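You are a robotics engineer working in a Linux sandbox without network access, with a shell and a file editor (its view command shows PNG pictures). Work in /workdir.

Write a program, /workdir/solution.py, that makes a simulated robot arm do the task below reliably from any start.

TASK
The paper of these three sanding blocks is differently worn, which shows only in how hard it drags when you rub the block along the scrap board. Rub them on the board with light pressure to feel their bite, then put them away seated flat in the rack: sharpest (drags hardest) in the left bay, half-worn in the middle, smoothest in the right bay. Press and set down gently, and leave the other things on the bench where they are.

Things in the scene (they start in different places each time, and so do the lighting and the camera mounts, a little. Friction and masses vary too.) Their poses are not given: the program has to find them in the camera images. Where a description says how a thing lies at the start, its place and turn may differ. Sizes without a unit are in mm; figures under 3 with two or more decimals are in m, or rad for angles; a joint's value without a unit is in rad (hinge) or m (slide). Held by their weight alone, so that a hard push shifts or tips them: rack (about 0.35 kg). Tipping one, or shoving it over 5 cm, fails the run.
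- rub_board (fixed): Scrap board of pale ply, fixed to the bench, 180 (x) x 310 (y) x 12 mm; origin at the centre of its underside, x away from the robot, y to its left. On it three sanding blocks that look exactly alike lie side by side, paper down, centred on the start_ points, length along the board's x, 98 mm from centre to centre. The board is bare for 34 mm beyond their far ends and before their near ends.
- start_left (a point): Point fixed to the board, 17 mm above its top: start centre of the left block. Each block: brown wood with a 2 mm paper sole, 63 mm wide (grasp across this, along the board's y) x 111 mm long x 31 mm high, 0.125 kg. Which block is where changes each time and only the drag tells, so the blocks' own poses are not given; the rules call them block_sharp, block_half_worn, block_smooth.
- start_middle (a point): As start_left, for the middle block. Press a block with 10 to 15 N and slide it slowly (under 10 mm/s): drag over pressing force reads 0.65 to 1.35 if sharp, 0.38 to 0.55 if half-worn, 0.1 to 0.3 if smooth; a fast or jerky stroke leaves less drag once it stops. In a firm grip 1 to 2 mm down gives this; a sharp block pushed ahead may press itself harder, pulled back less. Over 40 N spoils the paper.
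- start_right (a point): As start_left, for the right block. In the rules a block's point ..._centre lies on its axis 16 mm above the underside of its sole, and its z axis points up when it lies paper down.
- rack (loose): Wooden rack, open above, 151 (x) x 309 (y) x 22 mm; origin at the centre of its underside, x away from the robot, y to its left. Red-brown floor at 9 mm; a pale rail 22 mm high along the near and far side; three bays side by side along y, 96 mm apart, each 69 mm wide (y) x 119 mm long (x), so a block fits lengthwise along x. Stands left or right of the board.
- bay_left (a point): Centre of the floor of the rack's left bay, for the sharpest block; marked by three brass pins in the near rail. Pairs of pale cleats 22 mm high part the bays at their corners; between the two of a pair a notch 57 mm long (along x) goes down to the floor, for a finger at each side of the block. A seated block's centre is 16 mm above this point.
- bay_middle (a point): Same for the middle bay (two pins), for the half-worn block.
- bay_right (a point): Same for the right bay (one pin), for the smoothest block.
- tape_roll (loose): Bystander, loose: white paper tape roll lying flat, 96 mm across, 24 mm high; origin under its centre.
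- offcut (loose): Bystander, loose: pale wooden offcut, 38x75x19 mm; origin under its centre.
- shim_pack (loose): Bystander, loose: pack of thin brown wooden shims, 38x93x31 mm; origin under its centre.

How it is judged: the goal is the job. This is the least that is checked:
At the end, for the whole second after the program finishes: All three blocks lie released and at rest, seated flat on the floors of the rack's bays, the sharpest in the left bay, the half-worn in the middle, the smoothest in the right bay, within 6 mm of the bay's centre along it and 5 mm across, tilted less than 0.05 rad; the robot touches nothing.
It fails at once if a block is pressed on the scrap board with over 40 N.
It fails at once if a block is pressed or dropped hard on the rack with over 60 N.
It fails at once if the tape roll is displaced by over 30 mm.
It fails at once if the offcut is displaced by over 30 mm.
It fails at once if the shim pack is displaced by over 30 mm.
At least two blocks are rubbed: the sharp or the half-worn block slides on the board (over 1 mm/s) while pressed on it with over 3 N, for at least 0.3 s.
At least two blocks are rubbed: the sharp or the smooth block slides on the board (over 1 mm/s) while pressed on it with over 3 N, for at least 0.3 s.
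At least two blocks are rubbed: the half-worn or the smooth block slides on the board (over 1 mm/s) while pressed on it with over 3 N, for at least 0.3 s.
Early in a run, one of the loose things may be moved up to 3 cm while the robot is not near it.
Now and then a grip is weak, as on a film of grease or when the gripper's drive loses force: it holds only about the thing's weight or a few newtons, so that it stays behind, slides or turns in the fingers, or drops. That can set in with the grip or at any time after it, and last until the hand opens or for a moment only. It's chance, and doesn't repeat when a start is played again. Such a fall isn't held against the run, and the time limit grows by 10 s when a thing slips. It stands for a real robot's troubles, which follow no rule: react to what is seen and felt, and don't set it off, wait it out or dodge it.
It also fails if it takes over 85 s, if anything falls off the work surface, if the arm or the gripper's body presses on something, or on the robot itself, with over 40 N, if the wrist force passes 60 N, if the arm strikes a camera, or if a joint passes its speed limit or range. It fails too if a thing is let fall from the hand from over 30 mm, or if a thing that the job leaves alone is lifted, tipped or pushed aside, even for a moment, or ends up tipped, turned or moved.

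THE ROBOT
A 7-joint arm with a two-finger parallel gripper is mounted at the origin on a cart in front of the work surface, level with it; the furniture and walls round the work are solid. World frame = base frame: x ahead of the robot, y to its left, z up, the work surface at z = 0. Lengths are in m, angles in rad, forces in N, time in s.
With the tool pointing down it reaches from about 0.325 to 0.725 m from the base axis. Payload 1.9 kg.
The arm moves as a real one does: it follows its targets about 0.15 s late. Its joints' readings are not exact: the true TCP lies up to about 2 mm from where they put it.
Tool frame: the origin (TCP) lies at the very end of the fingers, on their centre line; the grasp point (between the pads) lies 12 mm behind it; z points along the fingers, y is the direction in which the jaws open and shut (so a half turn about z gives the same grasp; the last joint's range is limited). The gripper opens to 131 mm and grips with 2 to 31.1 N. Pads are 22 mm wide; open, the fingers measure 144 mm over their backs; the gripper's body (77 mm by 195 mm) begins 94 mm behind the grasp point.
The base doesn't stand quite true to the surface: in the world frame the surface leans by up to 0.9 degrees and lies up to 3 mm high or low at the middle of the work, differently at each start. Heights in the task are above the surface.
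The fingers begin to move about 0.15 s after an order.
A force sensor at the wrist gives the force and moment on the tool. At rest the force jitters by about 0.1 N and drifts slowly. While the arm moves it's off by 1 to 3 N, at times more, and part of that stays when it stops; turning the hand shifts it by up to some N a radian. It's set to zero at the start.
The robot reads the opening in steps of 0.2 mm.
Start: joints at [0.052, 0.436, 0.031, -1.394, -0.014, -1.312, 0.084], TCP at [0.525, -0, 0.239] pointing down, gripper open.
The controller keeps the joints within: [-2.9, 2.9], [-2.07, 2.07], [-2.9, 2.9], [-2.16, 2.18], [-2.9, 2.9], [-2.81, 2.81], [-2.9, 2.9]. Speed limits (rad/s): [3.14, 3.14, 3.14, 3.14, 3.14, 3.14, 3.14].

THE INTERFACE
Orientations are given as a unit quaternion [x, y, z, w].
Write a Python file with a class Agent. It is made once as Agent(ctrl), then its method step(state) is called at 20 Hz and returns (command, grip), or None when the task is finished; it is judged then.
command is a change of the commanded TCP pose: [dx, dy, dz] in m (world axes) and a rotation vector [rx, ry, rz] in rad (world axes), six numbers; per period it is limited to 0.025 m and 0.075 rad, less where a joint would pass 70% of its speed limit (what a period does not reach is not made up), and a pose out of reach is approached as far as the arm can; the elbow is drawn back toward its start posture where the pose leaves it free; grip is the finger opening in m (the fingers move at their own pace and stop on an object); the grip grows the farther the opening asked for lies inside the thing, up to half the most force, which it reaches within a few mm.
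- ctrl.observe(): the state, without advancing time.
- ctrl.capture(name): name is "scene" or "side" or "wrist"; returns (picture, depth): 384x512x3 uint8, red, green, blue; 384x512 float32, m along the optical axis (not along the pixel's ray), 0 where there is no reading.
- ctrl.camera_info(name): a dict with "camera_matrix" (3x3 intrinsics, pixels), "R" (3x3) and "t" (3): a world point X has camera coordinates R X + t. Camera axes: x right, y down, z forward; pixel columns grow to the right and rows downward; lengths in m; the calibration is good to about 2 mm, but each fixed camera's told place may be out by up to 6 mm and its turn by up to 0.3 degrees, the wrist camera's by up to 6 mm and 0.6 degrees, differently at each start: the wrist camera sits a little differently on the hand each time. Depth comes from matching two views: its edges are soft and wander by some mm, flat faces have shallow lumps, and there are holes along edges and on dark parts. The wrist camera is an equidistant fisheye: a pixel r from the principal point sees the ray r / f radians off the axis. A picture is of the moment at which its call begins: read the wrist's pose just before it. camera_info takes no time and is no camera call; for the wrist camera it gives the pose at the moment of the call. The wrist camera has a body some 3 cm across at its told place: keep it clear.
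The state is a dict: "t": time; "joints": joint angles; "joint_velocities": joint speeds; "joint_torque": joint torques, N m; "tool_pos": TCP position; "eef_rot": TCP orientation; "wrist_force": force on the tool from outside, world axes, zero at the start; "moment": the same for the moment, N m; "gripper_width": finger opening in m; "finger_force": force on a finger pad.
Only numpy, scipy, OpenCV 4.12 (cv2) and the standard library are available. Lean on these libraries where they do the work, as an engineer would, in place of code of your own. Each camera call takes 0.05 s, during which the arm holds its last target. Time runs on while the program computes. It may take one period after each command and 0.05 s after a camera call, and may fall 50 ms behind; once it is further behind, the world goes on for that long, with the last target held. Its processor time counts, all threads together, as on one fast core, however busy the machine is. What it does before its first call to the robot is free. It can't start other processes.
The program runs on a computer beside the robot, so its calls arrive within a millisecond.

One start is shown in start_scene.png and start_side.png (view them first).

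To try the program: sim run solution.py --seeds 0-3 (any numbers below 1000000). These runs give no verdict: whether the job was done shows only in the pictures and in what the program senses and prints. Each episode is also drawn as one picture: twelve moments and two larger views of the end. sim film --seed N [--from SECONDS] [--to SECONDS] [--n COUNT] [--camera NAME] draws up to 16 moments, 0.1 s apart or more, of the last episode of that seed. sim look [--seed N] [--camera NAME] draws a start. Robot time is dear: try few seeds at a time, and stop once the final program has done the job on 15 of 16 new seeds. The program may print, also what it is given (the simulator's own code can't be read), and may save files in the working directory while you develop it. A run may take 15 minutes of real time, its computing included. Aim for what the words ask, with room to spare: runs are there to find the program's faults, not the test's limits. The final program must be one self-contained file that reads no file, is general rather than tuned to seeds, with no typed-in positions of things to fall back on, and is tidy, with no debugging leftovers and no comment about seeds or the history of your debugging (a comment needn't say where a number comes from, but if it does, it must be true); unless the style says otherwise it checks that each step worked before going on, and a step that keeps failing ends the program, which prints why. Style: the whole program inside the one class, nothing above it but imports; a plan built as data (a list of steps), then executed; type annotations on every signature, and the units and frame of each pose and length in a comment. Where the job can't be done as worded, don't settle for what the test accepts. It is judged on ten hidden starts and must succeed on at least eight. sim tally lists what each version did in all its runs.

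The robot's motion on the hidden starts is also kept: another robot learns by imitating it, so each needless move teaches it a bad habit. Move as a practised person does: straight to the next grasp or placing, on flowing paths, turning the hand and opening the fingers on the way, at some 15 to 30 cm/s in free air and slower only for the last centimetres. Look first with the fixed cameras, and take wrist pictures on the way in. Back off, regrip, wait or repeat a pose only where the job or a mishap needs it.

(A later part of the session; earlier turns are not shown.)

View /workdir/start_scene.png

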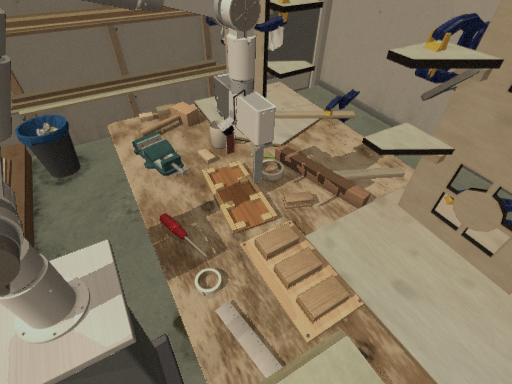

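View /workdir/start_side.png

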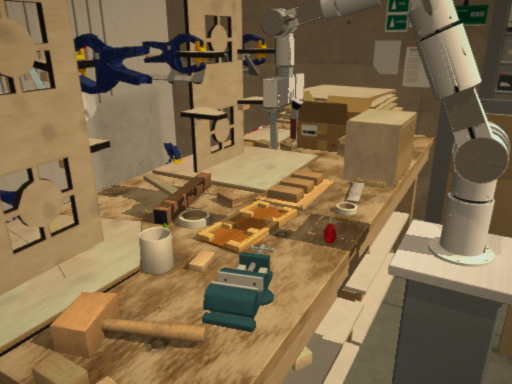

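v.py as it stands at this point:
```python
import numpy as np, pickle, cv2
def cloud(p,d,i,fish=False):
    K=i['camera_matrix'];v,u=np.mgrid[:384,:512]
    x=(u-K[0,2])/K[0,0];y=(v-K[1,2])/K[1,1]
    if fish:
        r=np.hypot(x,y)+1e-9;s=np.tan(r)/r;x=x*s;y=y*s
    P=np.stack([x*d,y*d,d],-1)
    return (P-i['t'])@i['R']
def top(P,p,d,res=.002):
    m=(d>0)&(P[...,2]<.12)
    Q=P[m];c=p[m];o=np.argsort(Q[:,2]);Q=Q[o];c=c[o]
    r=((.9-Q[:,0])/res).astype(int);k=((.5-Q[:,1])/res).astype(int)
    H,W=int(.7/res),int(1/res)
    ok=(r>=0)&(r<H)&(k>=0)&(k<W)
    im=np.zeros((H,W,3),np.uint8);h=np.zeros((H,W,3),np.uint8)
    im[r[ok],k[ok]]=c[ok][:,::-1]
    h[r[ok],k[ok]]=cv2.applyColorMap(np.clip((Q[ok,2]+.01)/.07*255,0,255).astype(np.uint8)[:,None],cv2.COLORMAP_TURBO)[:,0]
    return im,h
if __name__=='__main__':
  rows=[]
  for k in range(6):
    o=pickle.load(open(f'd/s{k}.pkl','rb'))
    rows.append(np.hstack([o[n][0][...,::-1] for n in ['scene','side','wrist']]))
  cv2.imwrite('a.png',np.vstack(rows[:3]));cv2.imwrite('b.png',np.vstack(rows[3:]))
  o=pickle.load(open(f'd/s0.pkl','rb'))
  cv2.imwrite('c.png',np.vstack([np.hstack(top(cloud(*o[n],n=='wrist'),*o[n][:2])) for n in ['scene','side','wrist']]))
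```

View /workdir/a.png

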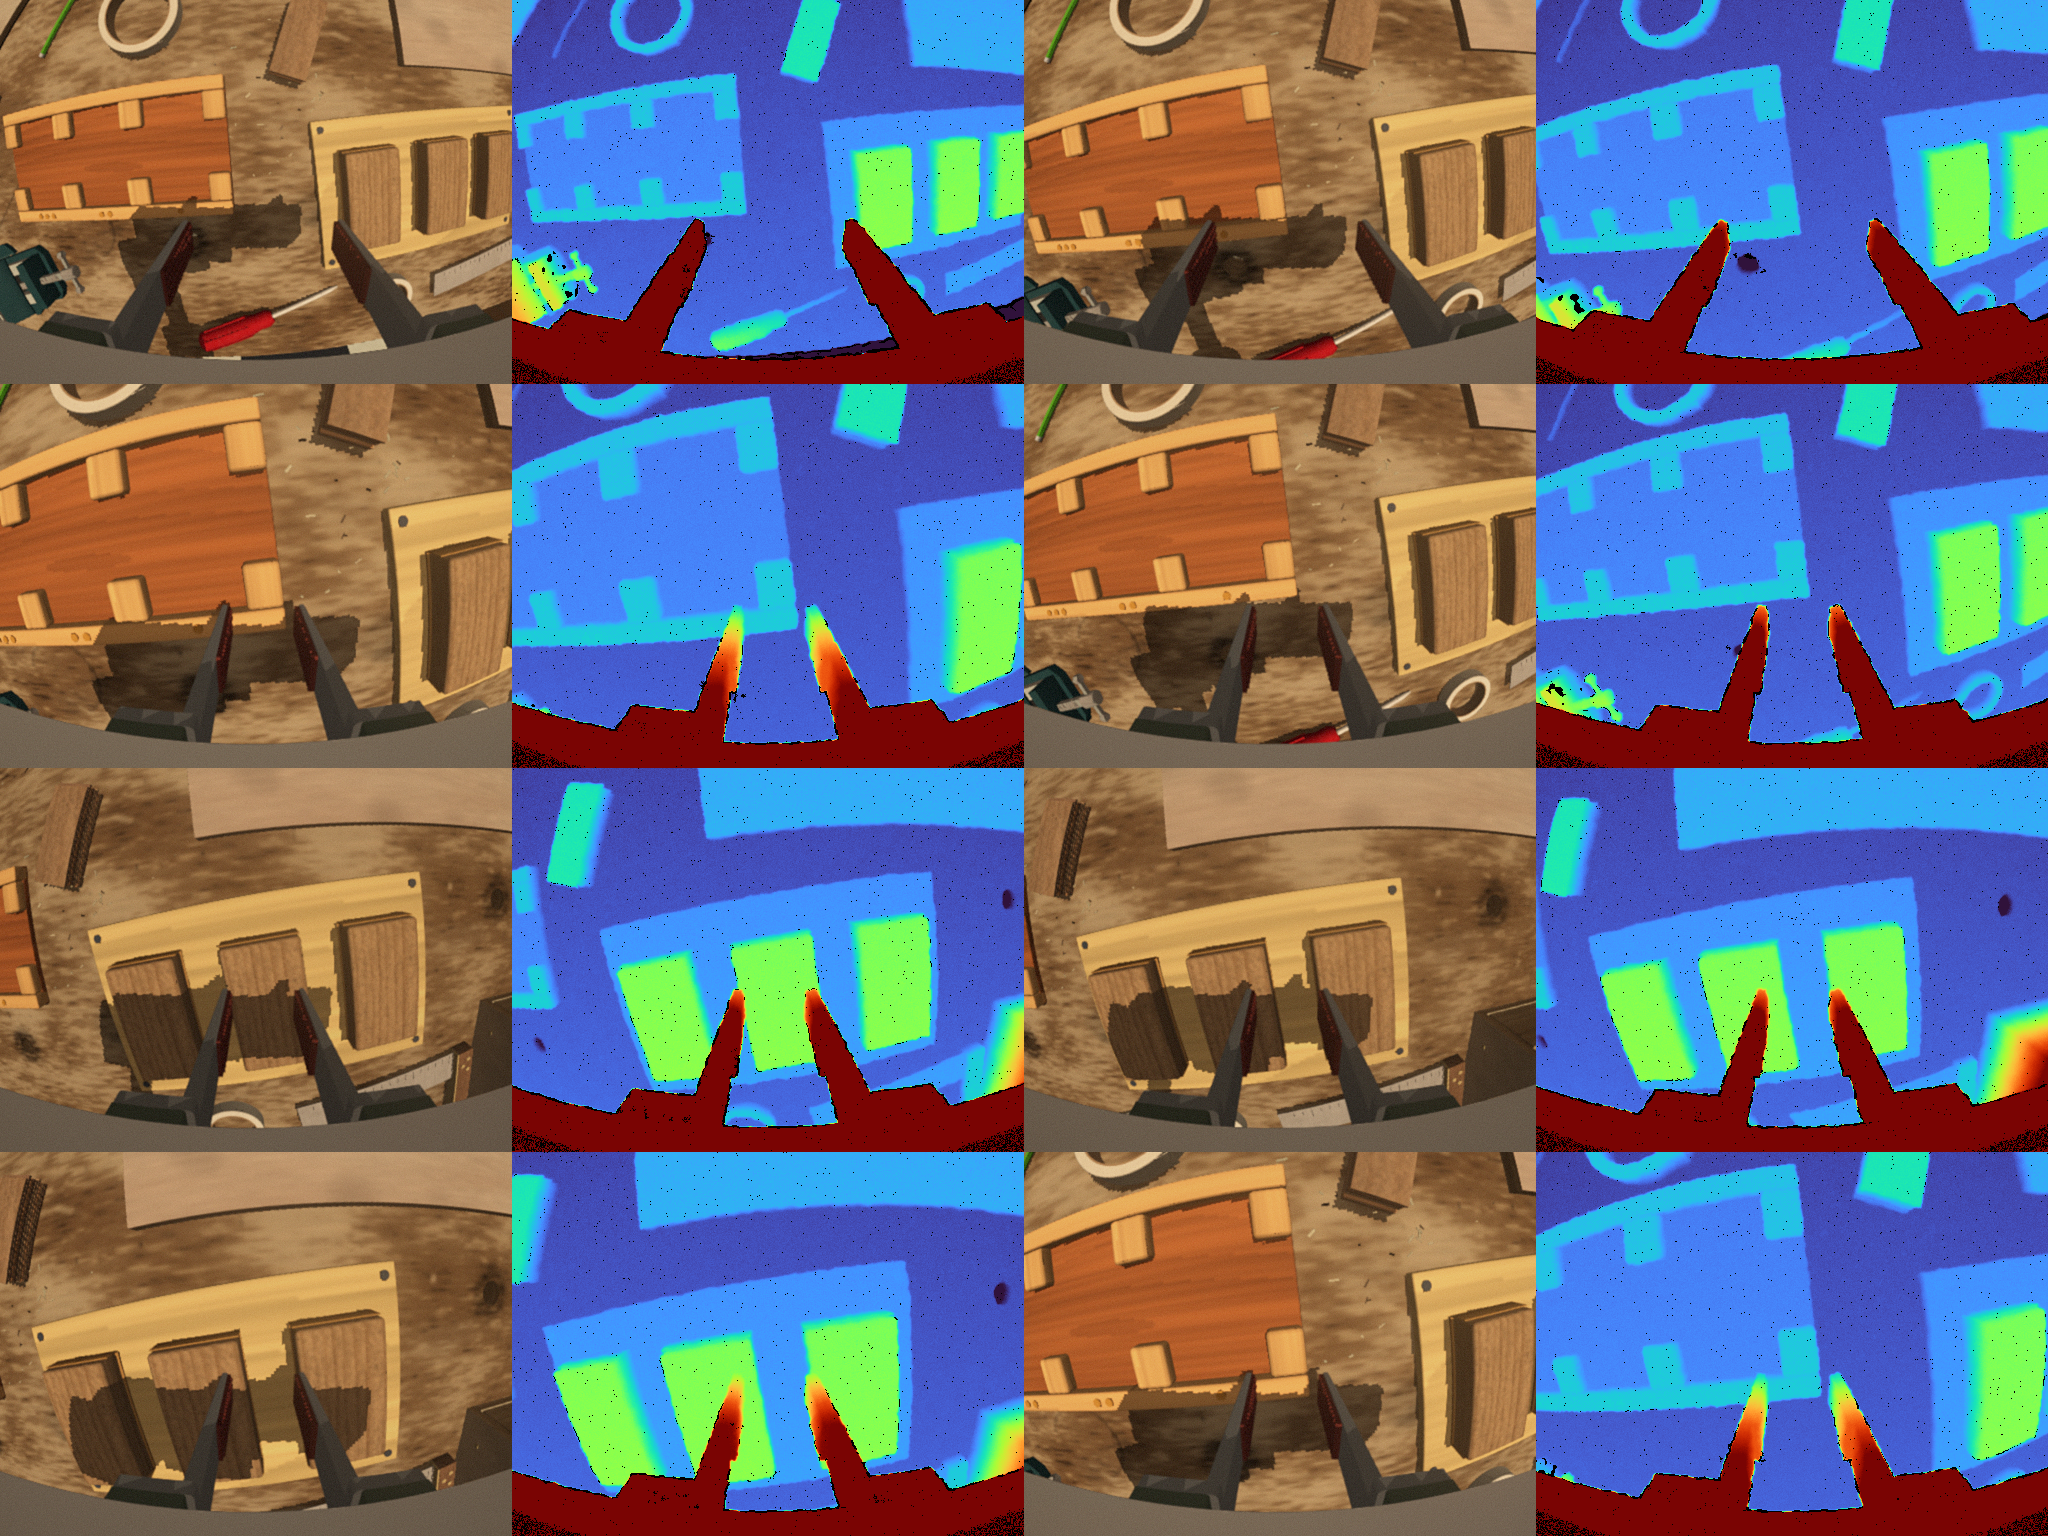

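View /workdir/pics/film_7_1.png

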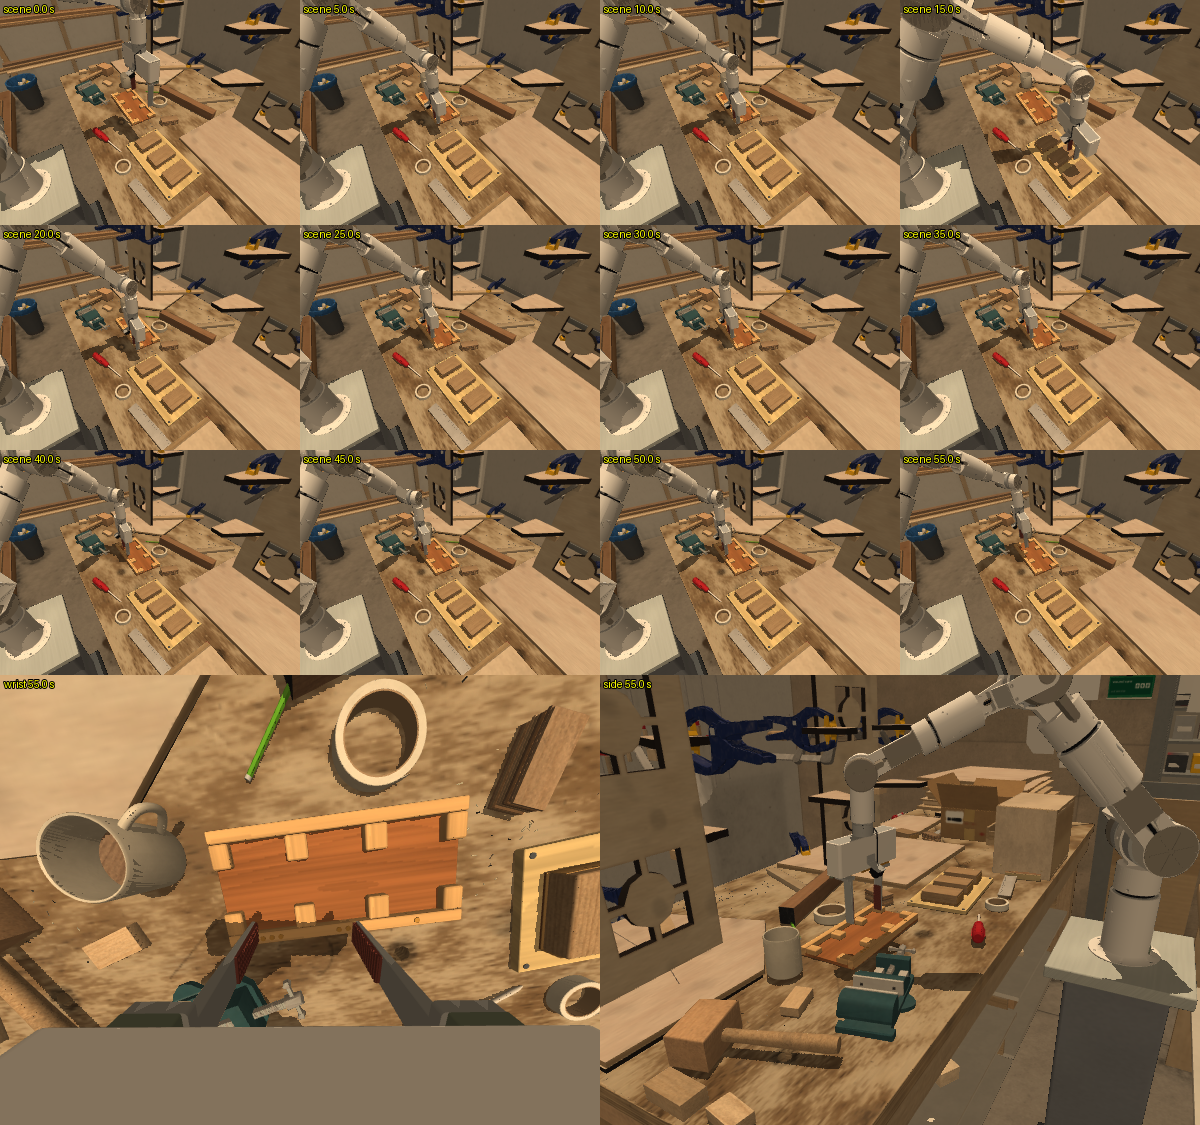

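```bash
cd /workdir; cat > t3.py <<'E'
import numpy as np, pickle, cv2
from v import cloud
from scipy.spatial.transform import Rotation as Rot
np.set_printoptions(precision=1,suppress=True,linewidth=200)
log,pics=pickle.load(open('d/p2.pkl','rb'))
L=[]
for k in range(6):
    o=pickle.load(open(f'd/s{k}.pkl','rb'));L.append((k,o['st'],*o['wrist']))
ims=[]
for tag,st,p,d,i in L+pics[:2]+pics[5:6]:
    R=Rot.from_quat(st['eef_rot']).as_matrix()
    Q=(cloud(p,d,i,True)[d>0]-st['tool_pos'])@R*1000
    Q=Q[(abs(Q[:,0])<35)&(abs(Q[:,1])<100)&(Q[:,2]>-70)&(Q[:,2]<20)]
    im=np.zeros((360,1080,3),np.uint8)
    im[((Q[:,2]+70)*4).astype(int),((Q[:,1]+100)*4).astype(int)]=255
    im[((Q[:,2]+70)*4).astype(int),((Q[:,0]+35)*4+800).astype(int)]=255
    w=st['gripper_width']*500
    for c in (400-w*4,400+w*4,940-44,940+44): im[:,int(c),2]=255
    im[280,:,2]=255;ims.append(im)
    print(tag,(-i['R'].T@i['t']-st['tool_pos'])@R*1000)
cv2.imwrite('a.png',np.vstack([np.hstack(ims[k:k+2]) for k in (0,2,4,6)]))
tag,st,p,d,i=pics[7];P=cloud(p,d,i,True)[d>0]*1000
im=np.zeros((600,1600,3),np.uint8)
Q=P[(abs(P[:,0]-560)<8)&(P[:,2]<65)&(P[:,2]>-9)&(abs(P[:,1]+200)<199)];im[((65-Q[:,2])*4).astype(int),((Q[:,1]+400)*4).astype(int)]=255
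Q=P[(abs(P[:,1]+205)<8)&(P[:,2]<65)&(P[:,2]>-9)&(abs(P[:,0]-550)<199)];im[((65-Q[:,2])*4+300).astype(int),((Q[:,0]-350)*4).astype(int)]=255
cv2.imwrite('b.png',np.vstack([im,cv2.resize(p[100:300,60:460,::-1],None,fx=4,fy=4)]))
o=L[0];P=cloud(*o[2:],True)[o[3]>0]
o=pickle.load(open(f'd/s0.pkl','rb'));P=cloud(*o['side'])[o['side'][1]>0];Q=P[(P[:,1]<-.3)&(P[:,1]>-.6)&(P[:,0]>.25)&(P[:,0]<.6)&(P[:,2]>.1)&(P[:,2]<.3)];print(np.percentile(Q,[2,50,90,98],axis=0)*1000)
E
python3 t3.py
```

View /workdir/a.png

View /workdir/b.png

```text
0 [  77.5   -9.1 -178.5]
1 [  77.5   -9.  -178.5]
2 [  77.5   -9.1 -178.5]
3 [  77.5   -9.1 -178.5]
4 [  77.5   -9.1 -178.5]
5 [  77.5   -9.1 -178.5]
moving [  77.5   -9.1 -178.4]
above [  77.5   -9.1 -178.4]
lifted [  77.5   -9.1 -178.4]
[[ 260.  -584.9  104.2]
 [ 346.6 -417.3  178.5]
 [ 441.3 -409.7  233.5]
 [ 483.4 -406.9  236. ]]
```

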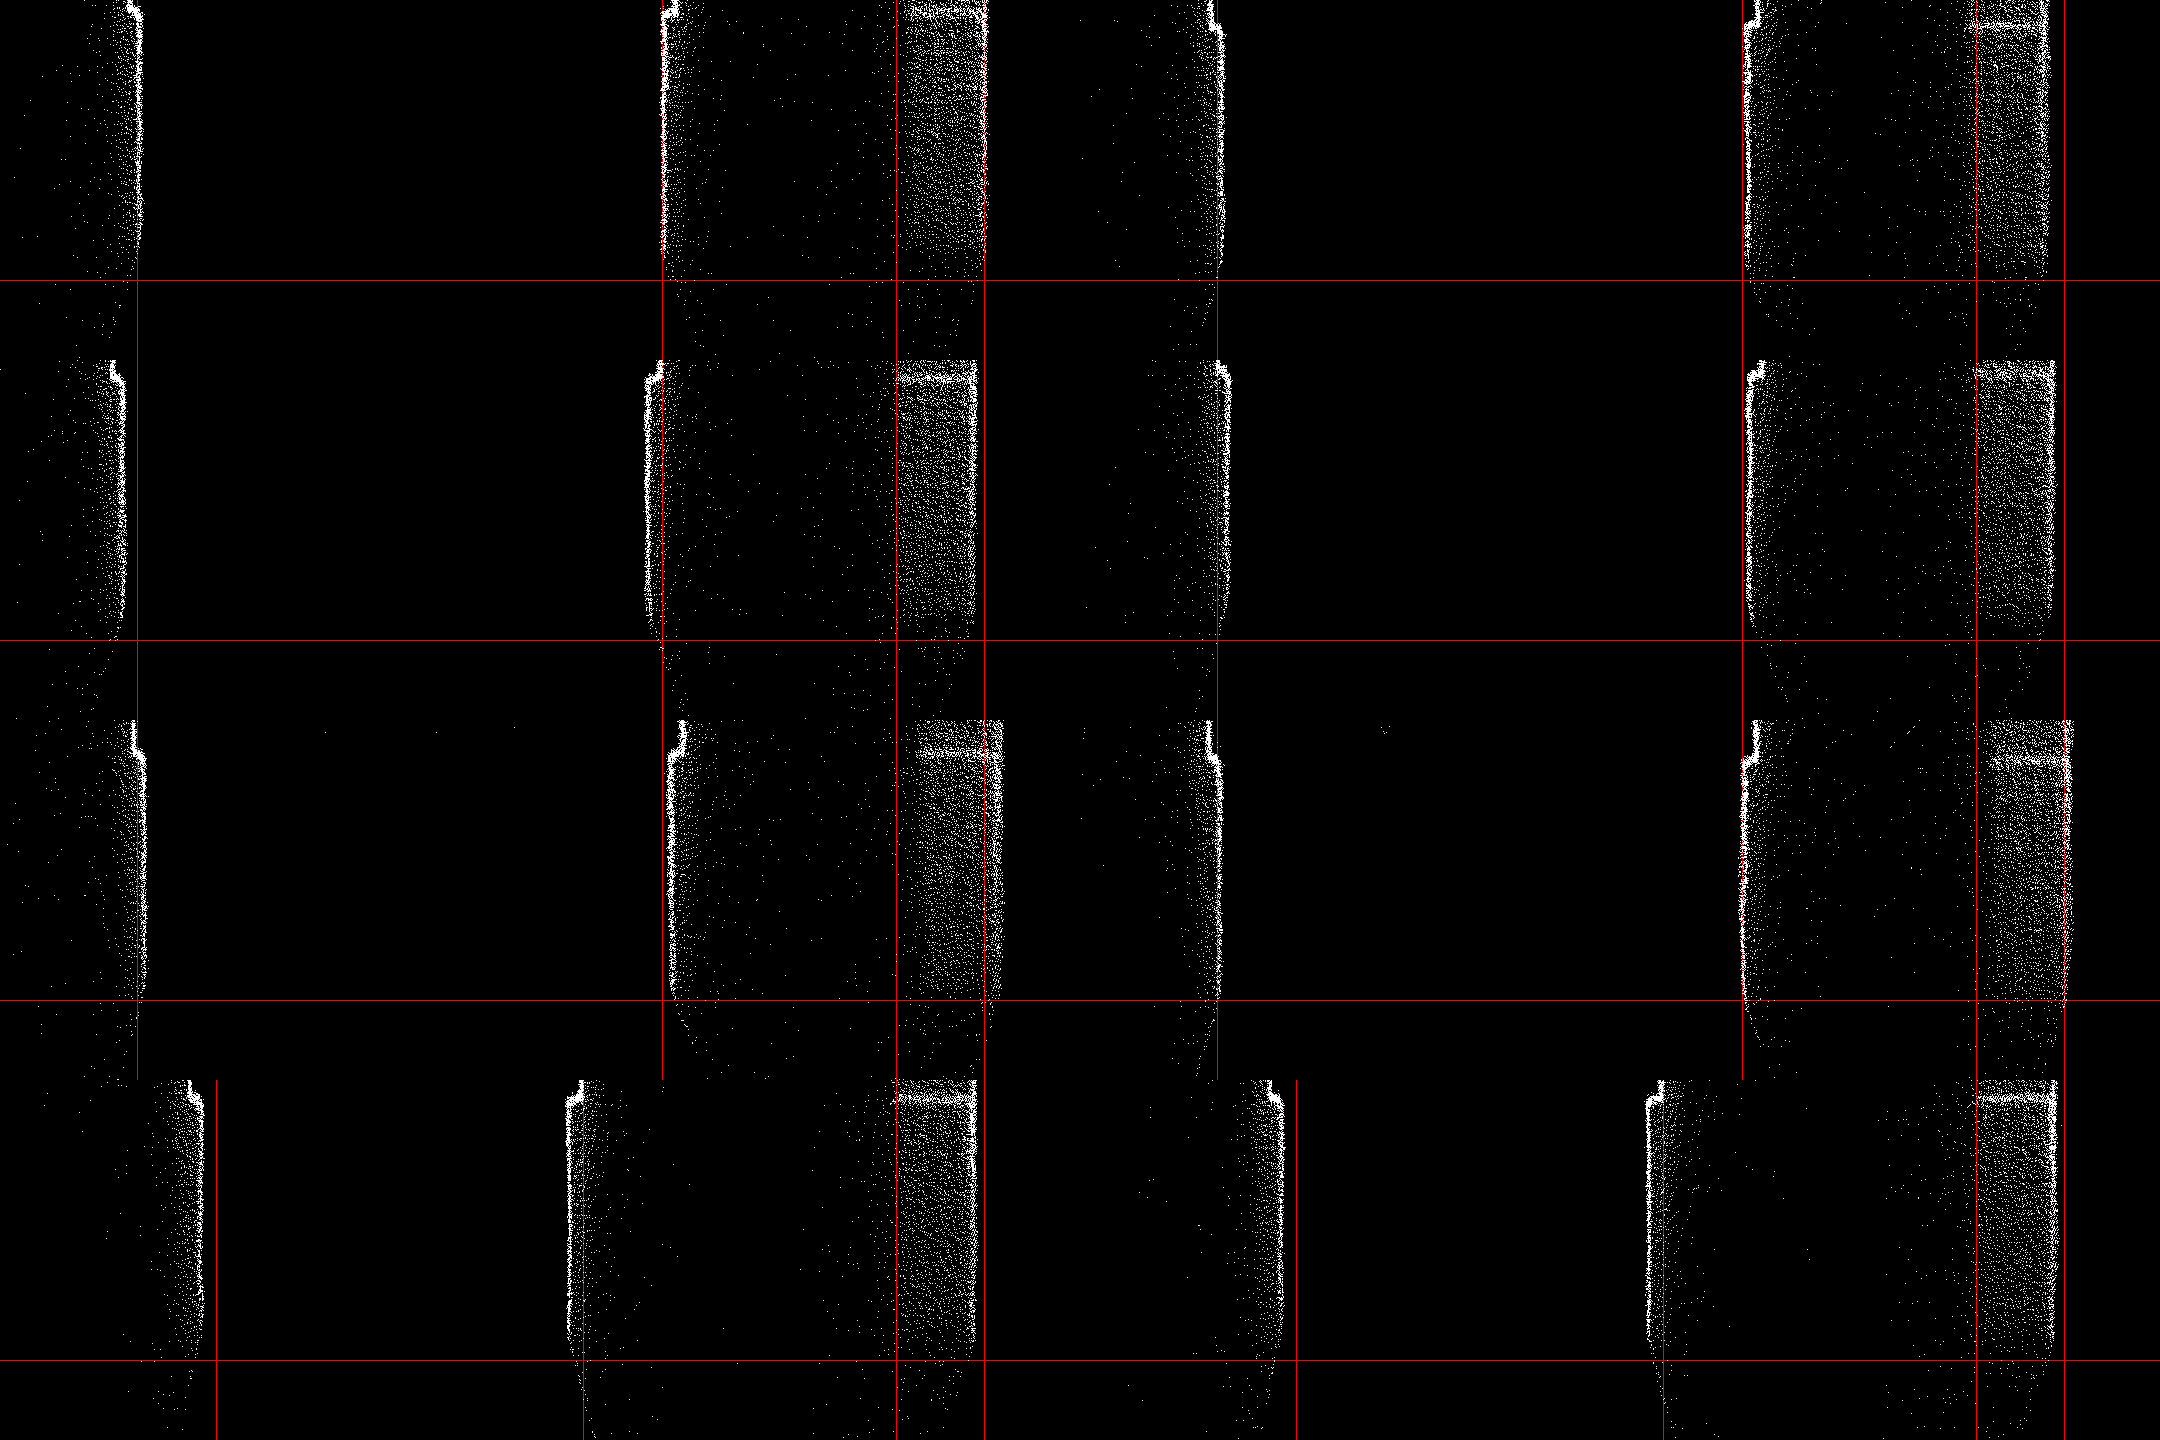

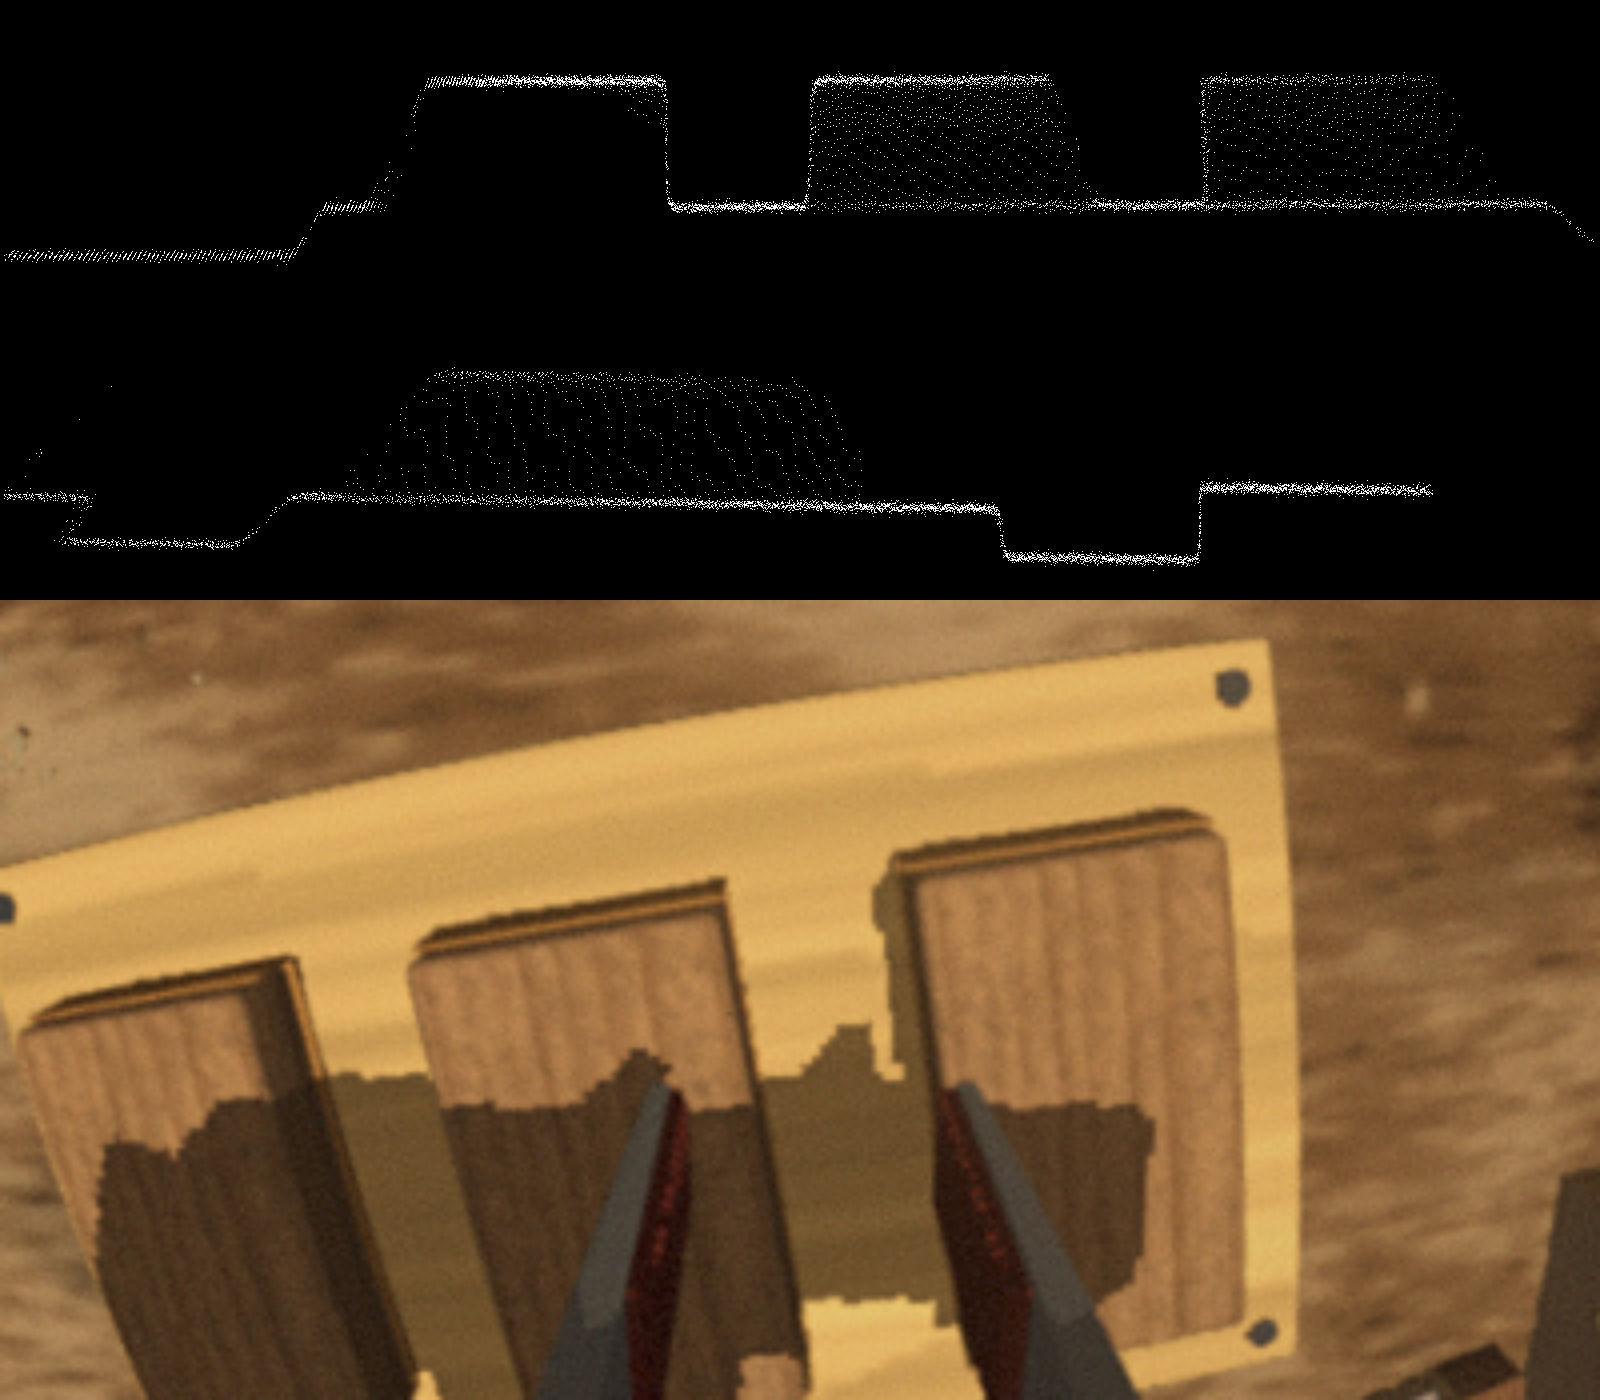

